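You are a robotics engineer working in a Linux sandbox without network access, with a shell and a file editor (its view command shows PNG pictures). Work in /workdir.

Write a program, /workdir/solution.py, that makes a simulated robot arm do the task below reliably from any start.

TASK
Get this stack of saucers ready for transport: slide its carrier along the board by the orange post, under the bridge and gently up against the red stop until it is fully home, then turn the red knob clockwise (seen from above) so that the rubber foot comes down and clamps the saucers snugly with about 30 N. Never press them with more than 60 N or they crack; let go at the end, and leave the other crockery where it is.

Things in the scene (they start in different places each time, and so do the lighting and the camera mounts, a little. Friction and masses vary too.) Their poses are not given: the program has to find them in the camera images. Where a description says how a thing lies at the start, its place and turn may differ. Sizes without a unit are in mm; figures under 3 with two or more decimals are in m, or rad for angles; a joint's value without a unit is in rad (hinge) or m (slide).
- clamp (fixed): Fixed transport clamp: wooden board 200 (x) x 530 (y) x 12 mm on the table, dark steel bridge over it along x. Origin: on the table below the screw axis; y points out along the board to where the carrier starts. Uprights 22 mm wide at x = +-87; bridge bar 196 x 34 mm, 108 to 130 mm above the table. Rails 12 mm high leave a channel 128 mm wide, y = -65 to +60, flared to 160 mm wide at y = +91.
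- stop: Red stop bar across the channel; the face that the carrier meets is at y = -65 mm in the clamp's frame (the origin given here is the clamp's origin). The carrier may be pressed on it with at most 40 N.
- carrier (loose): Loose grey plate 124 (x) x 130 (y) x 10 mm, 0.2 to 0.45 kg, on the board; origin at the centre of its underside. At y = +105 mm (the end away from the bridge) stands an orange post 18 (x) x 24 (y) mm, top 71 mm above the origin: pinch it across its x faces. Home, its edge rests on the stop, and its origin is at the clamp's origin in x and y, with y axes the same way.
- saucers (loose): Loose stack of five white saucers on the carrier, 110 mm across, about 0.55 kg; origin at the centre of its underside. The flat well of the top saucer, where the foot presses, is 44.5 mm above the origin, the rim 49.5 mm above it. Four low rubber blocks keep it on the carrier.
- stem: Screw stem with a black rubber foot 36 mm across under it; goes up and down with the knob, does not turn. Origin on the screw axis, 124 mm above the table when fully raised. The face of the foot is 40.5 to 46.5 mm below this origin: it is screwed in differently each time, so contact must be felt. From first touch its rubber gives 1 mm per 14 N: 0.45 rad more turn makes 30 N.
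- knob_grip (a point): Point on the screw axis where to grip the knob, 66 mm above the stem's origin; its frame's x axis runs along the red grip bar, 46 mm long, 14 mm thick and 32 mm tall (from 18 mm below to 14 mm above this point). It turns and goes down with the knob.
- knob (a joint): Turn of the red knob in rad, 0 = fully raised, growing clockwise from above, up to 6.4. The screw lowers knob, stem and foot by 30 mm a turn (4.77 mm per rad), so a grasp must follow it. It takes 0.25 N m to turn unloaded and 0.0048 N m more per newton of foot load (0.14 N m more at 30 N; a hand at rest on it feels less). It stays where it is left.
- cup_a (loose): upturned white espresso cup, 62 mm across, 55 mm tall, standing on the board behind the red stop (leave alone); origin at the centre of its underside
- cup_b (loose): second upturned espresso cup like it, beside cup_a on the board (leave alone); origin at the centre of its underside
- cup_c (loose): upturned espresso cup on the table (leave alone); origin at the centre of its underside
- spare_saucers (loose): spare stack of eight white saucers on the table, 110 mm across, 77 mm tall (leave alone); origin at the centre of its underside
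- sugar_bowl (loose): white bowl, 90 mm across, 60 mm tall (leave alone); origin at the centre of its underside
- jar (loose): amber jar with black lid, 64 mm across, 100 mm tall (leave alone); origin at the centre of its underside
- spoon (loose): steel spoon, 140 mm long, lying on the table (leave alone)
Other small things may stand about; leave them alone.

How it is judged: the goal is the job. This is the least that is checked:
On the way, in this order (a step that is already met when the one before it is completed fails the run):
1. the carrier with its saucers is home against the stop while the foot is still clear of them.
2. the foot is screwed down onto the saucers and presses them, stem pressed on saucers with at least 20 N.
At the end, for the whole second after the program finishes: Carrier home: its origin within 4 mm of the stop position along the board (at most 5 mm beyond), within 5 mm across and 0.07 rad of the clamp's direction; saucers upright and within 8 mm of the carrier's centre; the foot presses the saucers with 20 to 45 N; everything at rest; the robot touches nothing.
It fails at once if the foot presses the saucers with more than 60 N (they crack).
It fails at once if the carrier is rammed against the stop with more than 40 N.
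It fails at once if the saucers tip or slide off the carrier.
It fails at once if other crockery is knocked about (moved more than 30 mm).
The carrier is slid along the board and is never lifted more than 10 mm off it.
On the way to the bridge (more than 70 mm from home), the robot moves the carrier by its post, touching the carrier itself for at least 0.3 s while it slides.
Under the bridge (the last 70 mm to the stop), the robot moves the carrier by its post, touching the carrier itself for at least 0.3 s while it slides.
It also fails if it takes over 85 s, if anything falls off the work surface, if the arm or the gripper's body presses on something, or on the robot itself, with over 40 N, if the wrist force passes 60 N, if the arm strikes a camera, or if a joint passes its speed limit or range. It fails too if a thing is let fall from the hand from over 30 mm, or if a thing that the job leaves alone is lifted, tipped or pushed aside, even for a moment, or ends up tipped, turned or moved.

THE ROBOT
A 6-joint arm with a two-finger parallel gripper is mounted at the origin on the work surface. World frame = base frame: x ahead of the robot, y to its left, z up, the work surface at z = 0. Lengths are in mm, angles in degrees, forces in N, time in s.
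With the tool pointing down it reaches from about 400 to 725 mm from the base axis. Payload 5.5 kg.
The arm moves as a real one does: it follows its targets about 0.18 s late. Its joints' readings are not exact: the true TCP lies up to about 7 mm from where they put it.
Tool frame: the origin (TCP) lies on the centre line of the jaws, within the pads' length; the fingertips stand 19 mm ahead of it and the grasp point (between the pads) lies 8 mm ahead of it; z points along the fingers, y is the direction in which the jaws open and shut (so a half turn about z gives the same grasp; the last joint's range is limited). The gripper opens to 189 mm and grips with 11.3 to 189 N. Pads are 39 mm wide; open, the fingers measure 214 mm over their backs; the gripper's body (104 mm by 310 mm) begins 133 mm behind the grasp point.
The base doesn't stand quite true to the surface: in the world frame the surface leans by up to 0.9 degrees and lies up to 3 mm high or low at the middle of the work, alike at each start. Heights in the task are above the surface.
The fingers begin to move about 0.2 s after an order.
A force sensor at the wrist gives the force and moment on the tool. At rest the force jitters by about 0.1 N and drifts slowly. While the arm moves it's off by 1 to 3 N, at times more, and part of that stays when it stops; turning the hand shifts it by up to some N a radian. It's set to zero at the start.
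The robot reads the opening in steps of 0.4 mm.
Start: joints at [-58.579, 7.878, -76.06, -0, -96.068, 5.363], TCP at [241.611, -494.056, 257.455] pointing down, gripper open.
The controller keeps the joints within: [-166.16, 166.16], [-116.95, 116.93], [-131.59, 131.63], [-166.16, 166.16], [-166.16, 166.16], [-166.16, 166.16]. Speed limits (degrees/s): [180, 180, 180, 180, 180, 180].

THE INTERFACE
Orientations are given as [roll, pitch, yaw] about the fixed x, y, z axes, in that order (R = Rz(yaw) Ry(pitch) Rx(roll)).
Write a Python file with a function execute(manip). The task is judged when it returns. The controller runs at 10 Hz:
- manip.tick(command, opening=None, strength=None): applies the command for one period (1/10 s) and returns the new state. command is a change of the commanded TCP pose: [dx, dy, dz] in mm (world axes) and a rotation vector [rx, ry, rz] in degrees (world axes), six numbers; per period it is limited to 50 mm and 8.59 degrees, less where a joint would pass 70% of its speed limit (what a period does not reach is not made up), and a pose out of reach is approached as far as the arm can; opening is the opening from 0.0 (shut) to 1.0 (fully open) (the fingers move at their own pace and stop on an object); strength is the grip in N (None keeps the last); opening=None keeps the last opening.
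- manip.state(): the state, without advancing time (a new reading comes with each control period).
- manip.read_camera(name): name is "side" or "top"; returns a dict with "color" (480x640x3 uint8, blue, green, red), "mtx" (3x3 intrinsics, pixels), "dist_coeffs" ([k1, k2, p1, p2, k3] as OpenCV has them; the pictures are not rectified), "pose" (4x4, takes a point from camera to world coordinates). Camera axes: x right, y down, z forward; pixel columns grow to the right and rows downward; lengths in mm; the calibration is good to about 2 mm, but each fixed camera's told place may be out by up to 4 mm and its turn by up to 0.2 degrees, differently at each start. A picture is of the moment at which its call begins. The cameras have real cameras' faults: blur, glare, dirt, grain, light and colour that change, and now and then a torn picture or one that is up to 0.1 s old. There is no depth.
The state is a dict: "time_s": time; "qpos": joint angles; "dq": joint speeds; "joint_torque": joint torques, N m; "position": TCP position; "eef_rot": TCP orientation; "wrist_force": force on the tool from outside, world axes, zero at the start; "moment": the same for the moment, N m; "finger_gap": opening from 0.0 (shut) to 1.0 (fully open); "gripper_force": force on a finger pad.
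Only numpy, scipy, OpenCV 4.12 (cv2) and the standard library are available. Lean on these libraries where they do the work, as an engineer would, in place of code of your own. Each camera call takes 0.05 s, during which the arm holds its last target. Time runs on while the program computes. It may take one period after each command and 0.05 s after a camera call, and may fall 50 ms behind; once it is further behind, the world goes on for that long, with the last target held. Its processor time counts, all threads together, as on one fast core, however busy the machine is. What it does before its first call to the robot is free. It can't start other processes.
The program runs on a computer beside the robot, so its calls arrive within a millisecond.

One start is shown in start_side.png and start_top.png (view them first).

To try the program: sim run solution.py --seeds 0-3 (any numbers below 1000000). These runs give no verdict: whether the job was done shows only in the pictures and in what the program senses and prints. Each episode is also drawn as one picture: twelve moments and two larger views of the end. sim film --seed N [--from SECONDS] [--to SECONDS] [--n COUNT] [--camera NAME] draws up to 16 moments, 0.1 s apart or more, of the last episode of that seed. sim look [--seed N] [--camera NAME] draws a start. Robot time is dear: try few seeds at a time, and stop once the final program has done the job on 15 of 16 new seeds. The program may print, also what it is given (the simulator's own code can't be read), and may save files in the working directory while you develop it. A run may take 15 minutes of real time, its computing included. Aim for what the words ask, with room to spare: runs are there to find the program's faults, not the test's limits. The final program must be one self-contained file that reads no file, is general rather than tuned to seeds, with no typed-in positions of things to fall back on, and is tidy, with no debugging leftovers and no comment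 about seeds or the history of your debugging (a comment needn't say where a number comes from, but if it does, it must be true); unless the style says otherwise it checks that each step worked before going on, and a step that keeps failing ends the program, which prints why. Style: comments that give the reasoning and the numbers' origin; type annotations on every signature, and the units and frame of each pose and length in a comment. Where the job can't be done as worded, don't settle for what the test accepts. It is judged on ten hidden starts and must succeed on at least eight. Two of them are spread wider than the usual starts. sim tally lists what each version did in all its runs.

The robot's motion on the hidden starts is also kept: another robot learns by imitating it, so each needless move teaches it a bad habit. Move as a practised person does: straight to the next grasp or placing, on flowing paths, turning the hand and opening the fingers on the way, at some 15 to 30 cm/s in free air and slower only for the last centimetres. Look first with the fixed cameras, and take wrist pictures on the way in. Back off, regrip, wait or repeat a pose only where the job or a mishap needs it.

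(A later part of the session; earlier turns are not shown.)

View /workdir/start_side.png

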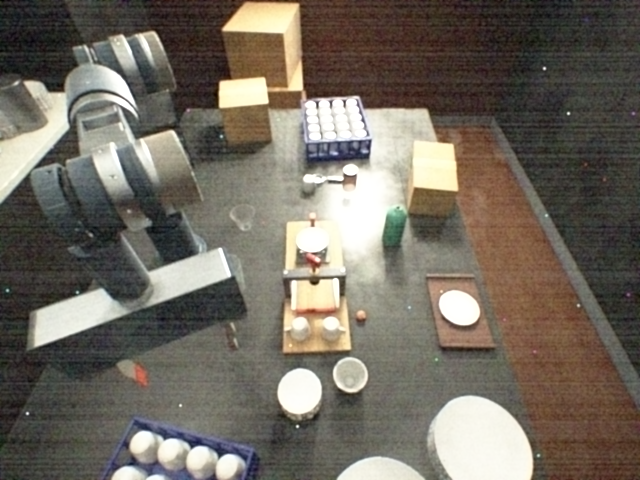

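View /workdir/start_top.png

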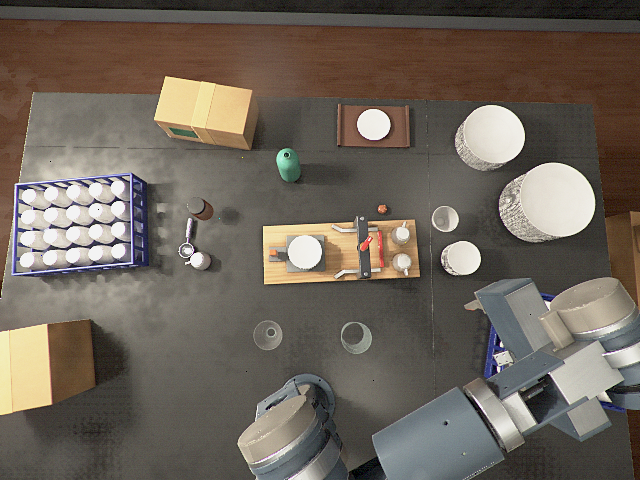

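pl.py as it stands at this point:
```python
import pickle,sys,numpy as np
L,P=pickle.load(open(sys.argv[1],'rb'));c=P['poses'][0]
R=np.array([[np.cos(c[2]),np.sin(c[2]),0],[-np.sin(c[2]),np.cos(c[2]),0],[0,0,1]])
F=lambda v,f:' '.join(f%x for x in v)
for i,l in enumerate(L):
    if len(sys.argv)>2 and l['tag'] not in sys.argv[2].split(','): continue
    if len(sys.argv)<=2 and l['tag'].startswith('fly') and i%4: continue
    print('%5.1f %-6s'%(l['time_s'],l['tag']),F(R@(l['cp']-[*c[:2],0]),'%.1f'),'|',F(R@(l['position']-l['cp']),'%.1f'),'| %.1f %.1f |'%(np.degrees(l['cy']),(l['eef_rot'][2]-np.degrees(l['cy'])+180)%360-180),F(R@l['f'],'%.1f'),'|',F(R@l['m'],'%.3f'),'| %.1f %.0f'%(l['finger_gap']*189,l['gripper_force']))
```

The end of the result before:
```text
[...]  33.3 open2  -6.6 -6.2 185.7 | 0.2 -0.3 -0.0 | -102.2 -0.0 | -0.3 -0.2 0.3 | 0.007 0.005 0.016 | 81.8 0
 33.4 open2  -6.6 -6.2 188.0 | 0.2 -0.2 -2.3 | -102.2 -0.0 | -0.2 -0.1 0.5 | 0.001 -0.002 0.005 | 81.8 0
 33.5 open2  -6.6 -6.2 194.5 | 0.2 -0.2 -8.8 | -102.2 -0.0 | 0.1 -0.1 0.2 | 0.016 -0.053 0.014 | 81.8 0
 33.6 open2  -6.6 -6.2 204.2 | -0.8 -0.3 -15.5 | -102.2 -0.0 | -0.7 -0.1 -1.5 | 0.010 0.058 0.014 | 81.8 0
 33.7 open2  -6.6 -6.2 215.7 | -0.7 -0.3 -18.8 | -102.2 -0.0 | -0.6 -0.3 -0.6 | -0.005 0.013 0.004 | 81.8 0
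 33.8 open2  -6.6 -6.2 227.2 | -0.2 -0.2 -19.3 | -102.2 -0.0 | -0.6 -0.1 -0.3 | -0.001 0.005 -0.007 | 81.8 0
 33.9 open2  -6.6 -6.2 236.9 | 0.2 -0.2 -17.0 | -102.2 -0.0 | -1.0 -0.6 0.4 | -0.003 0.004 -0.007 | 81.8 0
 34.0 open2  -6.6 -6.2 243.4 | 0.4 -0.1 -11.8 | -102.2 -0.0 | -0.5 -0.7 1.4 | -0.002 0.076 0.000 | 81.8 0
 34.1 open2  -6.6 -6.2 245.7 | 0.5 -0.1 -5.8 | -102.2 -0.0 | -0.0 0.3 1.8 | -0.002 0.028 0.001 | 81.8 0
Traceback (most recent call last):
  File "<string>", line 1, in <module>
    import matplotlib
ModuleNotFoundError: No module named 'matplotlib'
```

View /workdir/pics/film_8_2.png

```bash
cd /workdir; python3 pl.py data/l_581.pkl grip,slide | sed -n '1,6p;14,45p'; python3 pl.py data/l_581.pkl stop,hold | tail -12;  python3 pl.py data/l_581.pkl grip2,centre,firm,turn,rest | awk 'NR%3==0'
python3 - <<'E'
import pickle,cv2,numpy as np
rows=[]
for f in('610','581'):
    L,P=pickle.load(open(f'data/l_{f}.pkl','rb'))
    rows.append(np.hstack([cv2.resize(P[k]['color'][110:350,210:450],None,fx=2.2,fy=2.2,interpolation=cv2.INTER_CUBIC) for k in('pre','grip','home','knob')]))
    for l in L[70:86]: print(l['tag'],l['qpos'].round(2),l['eef_rot'].round(2),l['position'].round(2),l['joint_torque'].round(1),l['f'][2].round(1))
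cv2.imwrite('a.png',np.vstack(rows))
E
```

View /workdir/a.png

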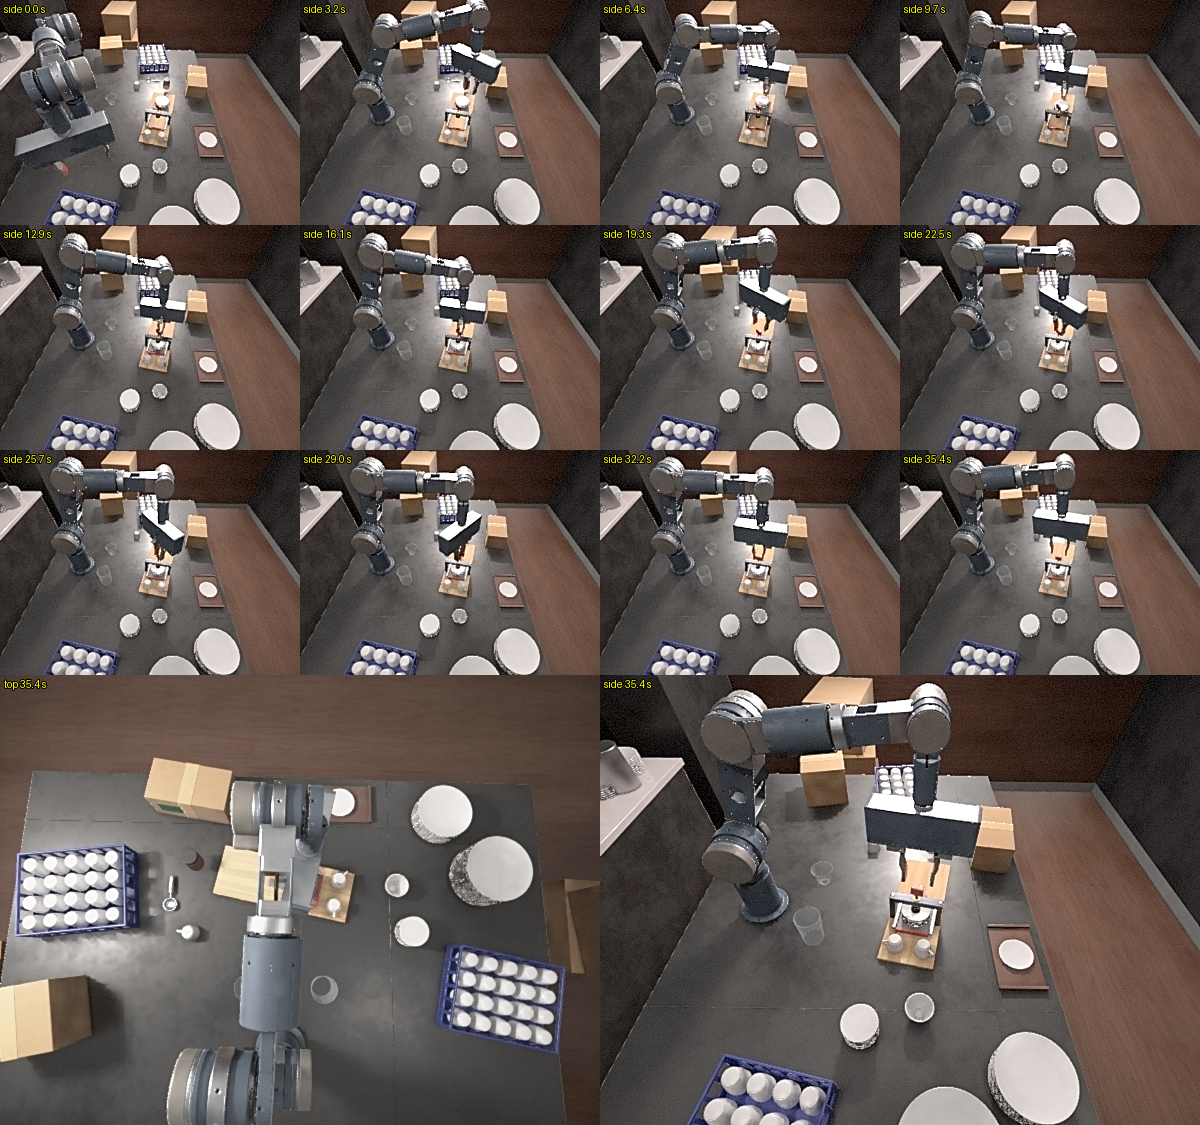

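```text
  6.1 grip   1.2 278.4 70.0 | 0.0 -0.1 0.5 | 88.4 -0.0 | -0.2 -0.1 0.1 | 0.006 0.002 -0.005 | 60.1 0
  6.2 grip   1.2 278.4 70.0 | 0.0 -0.1 0.4 | 88.4 -0.0 | -0.3 -0.1 0.1 | 0.015 0.006 -0.009 | 60.1 0
  6.3 grip   1.2 278.4 70.0 | 0.0 -0.1 0.4 | 88.4 -0.0 | -0.3 -0.0 0.2 | 0.007 -0.017 -0.012 | 41.5 0
  6.4 grip   1.2 278.4 70.0 | -0.0 -0.0 0.4 | 88.4 -0.0 | -4.1 -0.9 1.3 | -0.192 0.679 -0.070 | 17.8 40
  6.5 grip   1.2 278.4 70.0 | 0.0 -0.0 0.4 | 88.4 0.0 | -0.6 -1.7 -0.8 | -0.431 0.118 -0.018 | 17.8 40
  6.6 grip   1.2 278.4 70.0 | 0.0 0.0 0.4 | 88.4 0.0 | -0.4 -1.6 -0.9 | -0.431 0.106 -0.011 | 17.8 40
  7.4 grip   1.2 278.4 70.0 | 0.0 0.0 0.4 | 88.4 0.0 | -0.5 -1.5 -1.0 | -0.437 0.117 -0.013 | 17.8 40
  7.5 grip   1.2 278.4 70.0 | 0.0 0.0 0.4 | 88.4 0.0 | -0.5 -1.6 -1.0 | -0.439 0.116 -0.000 | 17.8 40
  7.7 slide  1.2 278.2 70.0 | 0.1 0.2 0.5 | 88.4 -0.0 | -0.5 -1.5 -0.9 | -0.439 0.117 -0.014 | 17.8 40
  7.8 slide  1.1 277.7 69.9 | 0.1 0.6 0.5 | 88.5 -0.0 | -0.4 -1.6 -0.9 | -0.439 0.113 -0.016 | 17.8 40
  7.9 slide  1.1 276.9 69.9 | 0.1 1.4 0.5 | 88.5 -0.1 | -0.2 -1.8 -1.0 | -0.441 0.061 -0.063 | 17.8 40
  8.0 slide  1.1 275.8 69.9 | 0.1 2.5 0.5 | 88.6 -0.0 | 1.2 0.1 8.2 | 0.092 -0.347 -0.137 | 17.8 40
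  8.1 slide  1.1 274.4 70.1 | 0.1 4.0 0.3 | 88.7 -0.0 | -0.3 0.7 13.3 | 0.297 0.054 -0.221 | 18.2 40
  8.2 slide  1.0 272.7 70.5 | 0.1 5.2 -0.2 | 88.8 0.0 | -2.3 4.6 16.9 | 1.442 0.575 -0.208 | 18.2 40
  8.3 slide  0.9 270.7 71.0 | 0.4 6.1 -0.7 | 89.0 0.0 | -1.9 5.7 19.4 | 1.765 0.450 -0.169 | 18.2 40
  8.4 slide  0.8 268.4 71.6 | 0.7 6.8 -1.3 | 89.2 -0.0 | -2.0 6.3 22.6 | 2.028 0.421 -0.142 | 18.2 40
  8.5 slide  0.7 265.8 72.3 | 0.9 7.4 -1.9 | 89.4 -0.0 | -1.1 5.7 17.3 | 1.767 0.189 -0.092 | 17.8 40
  8.6 slide  0.6 262.9 72.8 | 0.9 7.8 -2.4 | 89.6 -0.1 | -0.4 4.7 10.6 | 1.385 0.081 -0.056 | 17.8 40
  8.7 slide  0.5 259.8 73.1 | 0.9 8.2 -2.7 | 89.8 -0.1 | -0.6 3.5 6.1 | 1.057 0.049 -0.046 | 17.8 40
  8.8 slide  0.4 256.5 73.3 | 0.8 8.5 -2.9 | 90.0 -0.2 | -0.4 2.8 -0.6 | 0.732 -0.022 -0.019 | 17.8 40
  8.9 slide  0.3 252.9 73.3 | 0.5 8.1 -2.5 | 90.3 -0.2 | -0.7 0.9 -5.3 | 0.443 -0.124 0.012 | 17.8 40
  9.0 slide  0.2 249.1 73.1 | 0.2 7.6 -1.4 | 90.6 -0.4 | 0.1 0.5 -6.3 | 0.522 -0.166 0.021 | 17.8 40
  9.1 slide  0.2 245.1 72.9 | 0.2 7.3 -0.5 | 90.9 -0.4 | -0.1 1.0 -6.6 | 0.583 -0.151 0.009 | 17.8 40
  9.2 slide  0.1 240.9 72.8 | 0.0 7.2 -0.0 | 91.2 -0.5 | 1.2 0.2 -8.3 | 0.658 -0.600 0.218 | 17.8 40
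  9.3 slide  0.0 236.5 72.5 | -0.1 7.3 0.3 | 91.5 -0.6 | -0.8 0.2 -8.2 | 0.728 -0.029 -0.003 | 17.8 40
  9.4 slide  -0.1 232.0 72.3 | -0.2 7.5 0.6 | 91.9 -0.6 | -0.7 0.3 -8.1 | 0.735 -0.087 0.011 | 17.8 40
  9.5 slide  -0.2 227.4 72.0 | -0.4 7.7 0.7 | 92.2 -0.6 | -0.5 0.1 -7.5 | 0.719 -0.081 0.010 | 17.8 40
  9.6 slide  -0.3 222.6 71.8 | -0.6 8.0 0.8 | 92.4 -0.5 | -0.0 -0.0 -6.8 | 0.671 -0.111 0.015 | 17.8 40
  9.7 slide  -0.3 217.7 71.6 | -0.9 8.1 0.8 | 92.4 -0.2 | -0.2 0.4 -6.4 | 0.625 -0.150 0.023 | 17.8 40
  9.8 slide  -0.3 212.8 71.4 | -1.0 8.3 0.8 | 92.4 -0.1 | -1.0 0.9 -5.6 | 0.595 0.097 -0.087 | 17.8 40
  9.9 slide  -0.4 207.8 71.2 | -0.8 8.5 0.8 | 92.4 -0.1 | -2.6 1.4 -4.9 | 0.597 0.532 -0.288 | 17.8 40
 10.0 slide  -0.4 202.7 71.1 | -0.6 8.6 0.7 | 92.4 -0.1 | -3.5 1.2 -4.5 | 0.597 0.838 -0.405 | 17.8 40
 10.1 slide  -0.5 197.7 70.9 | -0.5 8.7 0.7 | 92.4 -0.0 | -4.0 2.3 -4.1 | 0.598 1.051 -0.467 | 17.8 40
 10.2 slide  -0.7 192.6 70.8 | -0.3 8.7 0.6 | 92.4 -0.0 | -4.5 2.0 -3.5 | 0.591 1.202 -0.515 | 17.8 40
 10.3 slide  -0.8 187.6 70.7 | -0.1 8.8 0.6 | 92.4 -0.0 | -4.7 1.5 -3.1 | 0.581 1.330 -0.530 | 17.8 40
 10.4 slide  -0.9 182.6 70.6 | -0.1 8.7 0.6 | 92.4 -0.0 | -5.6 2.4 -3.3 | 0.547 1.308 -0.500 | 17.8 40
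 10.5 slide  -1.1 177.6 70.5 | 0.0 8.6 0.6 | 92.4 -0.0 | -5.2 2.1 -2.9 | 0.516 1.272 -0.470 | 17.8 40
 10.6 slide  -1.3 172.7 70.4 | 0.1 8.5 0.7 | 92.4 -0.0 | -4.8 2.4 -2.8 | 0.508 1.304 -0.468 | 17.8 40
 15.6 stop   -2.4 105.0 70.1 | 0.2 0.8 0.6 | 92.4 -0.0 | 0.8 5.7 0.3 | 1.346 -0.366 -0.009 | 17.8 40
 15.7 stop   -2.4 104.6 70.1 | 0.2 1.2 0.6 | 92.4 -0.0 | 0.9 6.4 1.1 | 1.439 -0.309 -0.053 | 17.8 40
 15.8 stop   -2.3 104.2 70.1 | 0.4 1.5 0.6 | 92.4 -0.0 | 1.2 8.2 1.6 | 1.956 -0.329 -0.127 | 17.8 40
 15.9 stop   -2.3 103.8 70.2 | 0.5 1.8 0.6 | 92.4 -0.0 | 1.0 9.9 2.0 | 2.489 -0.304 -0.194 | 17.8 40
 16.0 stop   -2.3 103.4 70.2 | 0.5 2.2 0.5 | 92.4 -0.0 | 0.5 11.7 2.7 | 3.058 -0.152 -0.258 | 17.8 40
 16.1 stop   -2.2 103.0 70.3 | 0.5 2.6 0.5 | 92.4 -0.0 | 1.1 13.5 2.8 | 3.573 -0.351 -0.280 | 17.8 40
 16.2 stop   -2.2 102.6 70.4 | 0.5 2.9 0.5 | 92.4 -0.0 | 1.0 15.4 3.4 | 4.132 -0.289 -0.299 | 17.8 40
 16.3 hold   -2.2 102.6 70.4 | 0.5 2.9 0.5 | 92.4 -0.0 | 0.7 16.9 4.1 | 4.597 -0.232 -0.301 | 17.8 40
 16.4 hold   -2.2 102.6 70.4 | 0.5 2.9 0.6 | 92.4 -0.0 | 0.6 17.5 4.1 | 4.758 -0.197 -0.307 | 17.8 40
 16.5 hold   -2.2 102.6 70.4 | 0.5 2.9 0.6 | 92.4 -0.0 | 0.5 17.6 4.2 | 4.806 -0.186 -0.320 | 17.8 40
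 16.6 hold   -2.2 102.6 70.4 | 0.5 2.9 0.6 | 92.4 -0.0 | 0.6 17.7 4.1 | 4.816 -0.188 -0.302 | 17.8 40
 16.7 hold   -2.2 102.6 70.4 | 0.5 2.9 0.6 | 92.4 -0.0 | 0.6 17.6 4.2 | 4.828 -0.186 -0.316 | 17.8 40
 21.6 grip2  0.0 0.0 197.0 | -0.1 -0.4 0.5 | 59.1 -0.0 | -0.2 -0.0 0.2 | -0.001 -0.005 -0.012 | 63.2 0
 21.9 grip2  0.0 0.0 197.0 | -1.5 0.1 0.7 | 59.1 0.0 | -17.9 16.4 15.0 | 5.265 5.633 -0.066 | 49.7 12
 22.2 grip2  0.0 0.0 197.0 | -1.5 0.1 0.7 | 59.1 0.0 | -17.8 16.7 15.2 | 5.289 5.657 -0.063 | 49.7 12
 22.5 grip2  0.0 0.0 197.0 | -1.5 0.1 0.7 | 59.1 0.0 | -17.8 16.7 15.3 | 5.302 5.668 -0.063 | 49.7 12
 22.8 centre -0.4 0.3 197.3 | -1.1 -0.3 0.4 | 59.1 -0.0 | -17.8 16.7 15.2 | 5.288 5.654 -0.064 | 49.7 12
 23.1 centre -1.4 1.4 198.1 | -1.0 -1.0 -0.2 | 59.1 -0.1 | -15.9 19.1 8.2 | 5.898 5.055 -0.116 | 47.3 12
 23.4 centre -2.2 2.5 198.4 | -1.2 -1.9 -0.4 | 59.1 -0.1 | -3.9 15.6 -3.5 | 4.622 1.053 -0.154 | 46.2 12
 23.7 centre -2.3 3.4 198.1 | -1.4 -2.5 -0.0 | 59.1 -0.2 | 0.3 11.0 -5.7 | 3.066 -0.375 0.004 | 46.2 12
 24.0 centre -2.3 3.9 197.8 | -1.3 -2.8 0.2 | 59.1 -0.2 | -0.6 6.6 -2.8 | 1.680 -0.119 0.062 | 46.2 12
 24.3 centre -2.3 4.3 197.7 | -1.2 -2.8 0.3 | 59.1 -0.2 | -2.1 2.6 -2.2 | 0.419 0.274 0.055 | 46.2 12
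 24.6 centre -2.6 4.2 197.5 | -0.8 -1.8 0.4 | 59.1 -0.2 | -5.4 -6.5 -1.3 | -2.189 1.324 -0.007 | 46.2 12
 24.9 firm   -2.8 3.8 197.5 | -0.5 -1.4 0.5 | 59.1 -0.2 | -5.2 -7.5 -0.9 | -2.596 1.268 -0.033 | 45.8 40
 25.2 firm   -3.0 3.5 197.4 | -0.3 -1.1 0.5 | 59.1 -0.2 | -4.9 -7.7 -0.7 | -2.631 1.174 -0.045 | 45.8 40
 25.5 firm   -3.3 3.1 197.4 | -0.1 -0.7 0.6 | 59.1 -0.2 | -4.4 -7.7 -0.5 | -2.651 1.082 -0.042 | 45.8 40
 25.8 turn   -3.5 2.8 197.2 | 0.1 -0.4 0.8 | 56.8 2.1 | -4.2 -7.8 0.0 | -2.670 1.023 0.003 | 45.8 40
 26.1 turn   -3.6 2.4 196.6 | 0.1 0.0 1.0 | 49.9 4.0 | -5.0 -7.1 -0.1 | -2.502 1.224 0.231 | 45.8 40
 26.4 turn   -3.9 2.1 196.1 | 0.1 0.4 0.9 | 43.0 4.2 | -5.2 -6.3 0.7 | -2.134 1.398 0.231 | 45.8 40
 26.7 turn   -4.1 1.9 195.5 | 0.1 0.7 0.9 | 36.1 4.2 | -5.3 -4.5 1.0 | -1.629 1.465 0.226 | 45.8 40
 27.0 turn   -4.4 1.7 195.0 | 0.1 1.0 0.8 | 29.3 4.2 | -5.2 -2.0 0.6 | -0.932 1.418 0.239 | 45.8 40
 27.3 turn   -4.6 1.6 194.5 | 0.1 1.2 0.8 | 22.4 4.2 | -5.3 0.7 0.7 | -0.003 1.328 0.252 | 45.8 40
 27.6 turn   -4.8 1.7 193.9 | 0.0 1.2 0.8 | 15.5 4.2 | -3.7 4.2 -0.1 | 1.171 1.088 0.256 | 45.8 40
 27.9 turn   -4.9 1.9 193.4 | -0.0 1.1 0.8 | 8.6 4.2 | -2.5 8.2 0.6 | 2.615 0.739 0.281 | 45.8 40
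 28.2 turn   -5.0 2.4 192.8 | -0.1 0.8 0.7 | 1.8 4.2 | -0.7 13.5 0.1 | 4.301 0.256 0.303 | 45.8 40
 28.5 turn   -5.1 3.0 192.2 | -0.2 0.3 0.8 | -5.1 4.2 | 0.1 16.4 -0.2 | 5.149 -0.121 0.316 | 45.8 40
 28.8 turn   -5.0 3.8 191.7 | -0.2 -0.1 0.8 | -12.0 4.1 | 0.7 14.8 0.1 | 4.670 -0.218 0.318 | 45.8 40
 29.1 turn   -5.0 4.4 191.1 | -0.2 -0.3 0.8 | -18.9 4.1 | 0.5 11.2 -0.6 | 3.567 -0.121 0.306 | 45.8 40
 29.4 turn   -5.0 4.8 190.5 | -0.1 -0.4 0.8 | -25.7 4.1 | 0.4 9.4 -0.2 | 2.922 -0.090 0.292 | 45.8 40
 29.7 turn   -5.0 5.3 189.9 | -0.1 -0.5 0.8 | -32.6 4.1 | 0.9 8.4 -0.7 | 2.507 -0.126 0.293 | 45.8 40
 30.0 turn   -4.9 5.6 189.3 | -0.0 -0.6 0.8 | -39.5 4.1 | 0.9 7.1 -0.2 | 2.196 -0.157 0.291 | 45.8 40
 30.3 turn   -4.9 5.9 188.7 | 0.1 -0.6 0.9 | -46.4 4.1 | 1.0 6.6 -0.8 | 2.011 -0.247 0.292 | 45.8 40
 30.6 turn   -4.8 6.2 188.1 | 0.1 -0.7 0.9 | -53.2 4.1 | 1.7 6.0 -0.9 | 1.863 -0.349 0.284 | 45.8 40
 30.9 turn   -4.8 6.5 187.5 | 0.2 -0.7 0.9 | -60.1 4.1 | 2.4 5.9 -0.7 | 1.750 -0.456 0.286 | 45.8 40
 31.2 turn   -4.6 6.7 186.9 | 0.3 -0.8 0.9 | -67.0 4.1 | 2.5 4.8 -0.9 | 1.586 -0.587 0.284 | 45.8 40
 31.5 turn   -4.5 7.0 186.2 | 0.4 -0.8 1.0 | -73.9 4.1 | 3.3 4.8 -2.2 | 1.428 -0.731 0.323 | 45.8 40
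 31.8 turn   -4.4 7.2 185.6 | 0.4 -0.8 1.1 | -80.7 4.1 | 3.9 3.2 -2.9 | 1.213 -0.855 0.378 | 45.8 40
 32.1 turn   -4.2 7.3 184.8 | 0.5 -0.9 1.3 | -87.6 4.1 | 4.3 3.2 -4.4 | 1.058 -0.963 0.427 | 45.8 40
 32.4 rest   -4.2 7.3 184.8 | 0.6 -0.8 1.0 | -87.6 0.3 | 3.9 2.5 -4.9 | 0.969 -0.994 0.451 | 45.8 40
 32.7 rest   -4.2 7.3 184.8 | 0.6 -0.9 1.0 | -87.6 0.0 | 4.1 2.6 -4.8 | 0.975 -0.994 0.452 | 45.8 40
slide [ 2.177e+01  3.541e+01 -6.253e+01  1.000e-02 -8.206e+01 -5.138e+01] [-180.     -0.     73.14] [678.78 215.75  70.39] [  5.  -59.6  20.8  -7.4   3.7  -0.5] -0.7
slide [ 2.177e+01  3.541e+01 -6.253e+01  1.000e-02 -8.206e+01 -5.138e+01] [-1.800e+02 -1.000e-02  7.314e+01] [678.78 215.76  70.39] [  3.5 -63.7  18.1  -7.4   3.9  -0.7] -0.8
slide [ 21.77  35.4  -62.54   0.   -82.05 -51.42] [ 1.800e+02 -1.000e-02  7.319e+01] [678.79 215.76  70.33] [  0.6 -72.9  13.8  -7.5   4.   -0.7] 17.0
slide [ 21.77  35.4  -62.56   0.   -82.04 -51.5 ] [ 1.800e+02 -1.000e-02  7.327e+01] [678.76 215.75  70.25] [ -3.7 -87.8   6.4  -7.5   4.4  -0.8] 34.7
slide [ 21.77  35.34 -62.64   0.   -81.97 -51.62] [ 1.7996e+02 -3.0000e-02  7.3390e+01] [678.74 215.72  70.26] [ -9.2 -89.5   6.6  -7.5   2.5  -0.8] 29.1
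slide [ 2.177e+01  3.522e+01 -6.281e+01  1.000e-02 -8.190e+01 -5.181e+01] [ 1.7995e+02 -5.0000e-02  7.3580e+01] [678.22 215.57  70.3 ] [-15.4 -95.1   9.2  -7.6   1.3  -0.8] 20.6
slide [ 2.171e+01  3.506e+01 -6.304e+01  1.000e-02 -8.190e+01 -5.206e+01] [-1.800e+02 -1.000e-02  7.378e+01] [677.07 214.41  70.34] [-14.6 -99.6  12.2  -7.5   1.3  -0.7] 14.3
slide [ 2.161e+01  3.487e+01 -6.331e+01  1.000e-02 -8.190e+01 -5.235e+01] [-1.7993e+02  4.0000e-02  7.3960e+01] [675.84 212.48  70.34] [ -13.7 -103.4   14.6   -7.5    1.8   -0.6] 9.5
slide [ 2.147e+01  3.464e+01 -6.363e+01  1.000e-02 -8.191e+01 -5.268e+01] [-1.7986e+02  1.0000e-01  7.4150e+01] [674.41 210.12  70.4 ] [ -13.1 -106.1   16.4   -7.5    3.1   -0.6] 5.6
slide [ 2.132e+01  3.438e+01 -6.400e+01  1.000e-02 -8.184e+01 -5.305e+01] [-1.7982e+02  1.2000e-01  7.4360e+01] [673.22 207.66  70.39] [ -13.2 -108.6   17.6   -7.5    2.7   -0.7] 2.9
slide [ 2.110e+01  3.405e+01 -6.446e+01  1.000e-02 -8.177e+01 -5.348e+01] [-1.7977e+02  1.6000e-01  7.4580e+01] [671.69 204.22  70.49] [ -11.8 -115.8   22.8   -7.6    3.3   -0.7] -6.0
slide [ 2.084e+01  3.364e+01 -6.494e+01  1.000e-02 -8.167e+01 -5.394e+01] [-1.798e+02  1.300e-01  7.478e+01] [670.75 200.46  71.43] [ -11.4 -114.5   22.5   -7.9    3.3   -0.7] -5.6
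slide [ 2.058e+01  3.319e+01 -6.544e+01  1.000e-02 -8.152e+01 -5.445e+01] [-1.7988e+02  8.0000e-02  7.5030e+01] [670.05 196.82  72.53] [ -11.2 -113.6   22.4   -8.     3.3   -0.7] -6.2
slide [ 2.033e+01  3.276e+01 -6.598e+01  1.000e-02 -8.134e+01 -5.499e+01] [-1.7993e+02  4.0000e-02  7.5320e+01] [669.05 193.13  73.14] [ -11.2 -113.4   22.5   -8.2    3.4   -0.7] -6.1
slide [ 2.007e+01  3.233e+01 -6.656e+01  1.000e-02 -8.118e+01 -5.555e+01] [-1.7995e+02  3.0000e-02  7.5620e+01] [667.65 189.32  73.41] [ -11.2 -113.4   22.8   -8.4    3.7   -0.9] -6.7
slide [ 1.981e+01  3.189e+01 -6.717e+01  1.000e-02 -8.098e+01 -5.620e+01] [-1.7996e+02  2.0000e-02  7.6010e+01] [666.18 185.43  73.39] [ -10.6 -114.5   22.9   -8.5    2.8   -0.4] -8.9
slide [ 14.97  14.48 -90.13   0.   -75.38 -73.45] [ 1.800e+02 -1.000e-02  8.842e+01] [570.11  99.29  70.43] [ 11.6 -37.   20.2  -8.    3.6  -0.6] -0.9
slide [ 14.97  14.48 -90.13   0.   -75.38 -73.45] [ 1.800e+02 -1.000e-02  8.842e+01] [570.09  99.29  70.42] [  9.7 -37.8  19.5  -7.9   3.7  -0.6] -0.9
slide [ 14.97  14.48 -90.13   0.   -75.38 -73.5 ] [ 1.800e+02 -1.000e-02  8.847e+01] [570.1   99.28  70.42] [  4.7 -40.   18.   -8.    3.7  -0.8] -1.0
slide [ 14.97  14.48 -90.14   0.   -75.38 -73.6 ] [ 1.800e+02 -1.000e-02  8.856e+01] [570.07  99.28  70.38] [ -4.2 -43.7  16.4  -8.2   3.9  -0.8] 8.2
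slide [ 14.97  14.48 -90.14   0.   -75.38 -73.73] [ 1.80e+02 -1.00e-02  8.87e+01] [570.05  99.28  70.39] [-13.3 -47.6  14.6  -8.2   3.9  -0.9] 13.3
slide [ 1.492e+01  1.448e+01 -9.014e+01  1.000e-02 -7.538e+01 -7.393e+01] [-1.800e+02 -1.000e-02  8.885e+01] [570.07  98.81  70.37] [-14.1 -53.1  13.4  -8.2   3.6  -0.9] 16.9
slide [ 1.481e+01  1.448e+01 -9.014e+01  1.000e-02 -7.538e+01 -7.420e+01] [-1.8e+02 -1.0e-02  8.9e+01] [570.27  97.68  70.35] [-14.6 -61.3  12.1  -8.2   2.9  -0.9] 19.4
slide [ 1.465e+01  1.448e+01 -9.014e+01  1.000e-02 -7.538e+01 -7.450e+01] [-1.7999e+02 -1.0000e-02  8.9150e+01] [570.51  96.1   70.34] [-15.  -71.5  10.5  -8.2   1.9  -0.8] 22.6
slide [ 1.445e+01  1.446e+01 -9.017e+01  1.000e-02 -7.538e+01 -7.486e+01] [-1.7999e+02 -1.0000e-02  8.9310e+01] [570.71  94.1   70.36] [-14.6 -75.   12.4  -8.2   0.8  -0.7] 17.3
slide [ 1.422e+01  1.441e+01 -9.022e+01  1.000e-02 -7.538e+01 -7.528e+01] [-1.7999e+02 -1.0000e-02  8.9500e+01] [570.74  91.73  70.4 ] [-13.9 -78.9  15.1  -8.1  -0.6  -0.7] 10.6
slide [ 1.396e+01  1.435e+01 -9.028e+01  1.000e-02 -7.538e+01 -7.573e+01] [-179.98   -0.     89.69] [570.74  88.98  70.43] [-13.2 -81.9  17.4  -8.2  -1.8  -0.8] 6.1
slide [ 1.366e+01  1.429e+01 -9.035e+01  1.000e-02 -7.538e+01 -7.623e+01] [-179.97   -0.     89.89] [570.73  85.92  70.44] [-13.4 -86.5  20.   -8.2  -3.4  -0.7] -0.6
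slide [ 1.328e+01  1.418e+01 -9.044e+01  1.000e-02 -7.543e+01 -7.679e+01] [-179.95    0.     90.07] [570.45  81.93  70.82] [-11.9 -89.   22.4  -8.4  -4.1  -0.6] -5.3
slide [ 1.287e+01  1.403e+01 -9.051e+01  1.000e-02 -7.552e+01 -7.738e+01] [-1.7994e+02  1.0000e-02  9.0250e+01] [570.21  77.61  71.74] [-11.5 -88.5  22.6  -8.6  -4.   -0.6] -6.3
slide [ 1.245e+01  1.391e+01 -9.058e+01  1.000e-02 -7.555e+01 -7.801e+01] [-179.96    0.     90.45] [570.31  73.32  72.43] [-11.4 -88.5  22.9  -8.8  -4.   -0.7] -6.6
slide [ 1.203e+01  1.381e+01 -9.065e+01  1.000e-02 -7.557e+01 -7.867e+01] [-179.96    0.     90.7 ] [570.25  69.03  72.72] [-11.1 -89.6  23.9  -9.   -3.5  -0.7] -8.3
```

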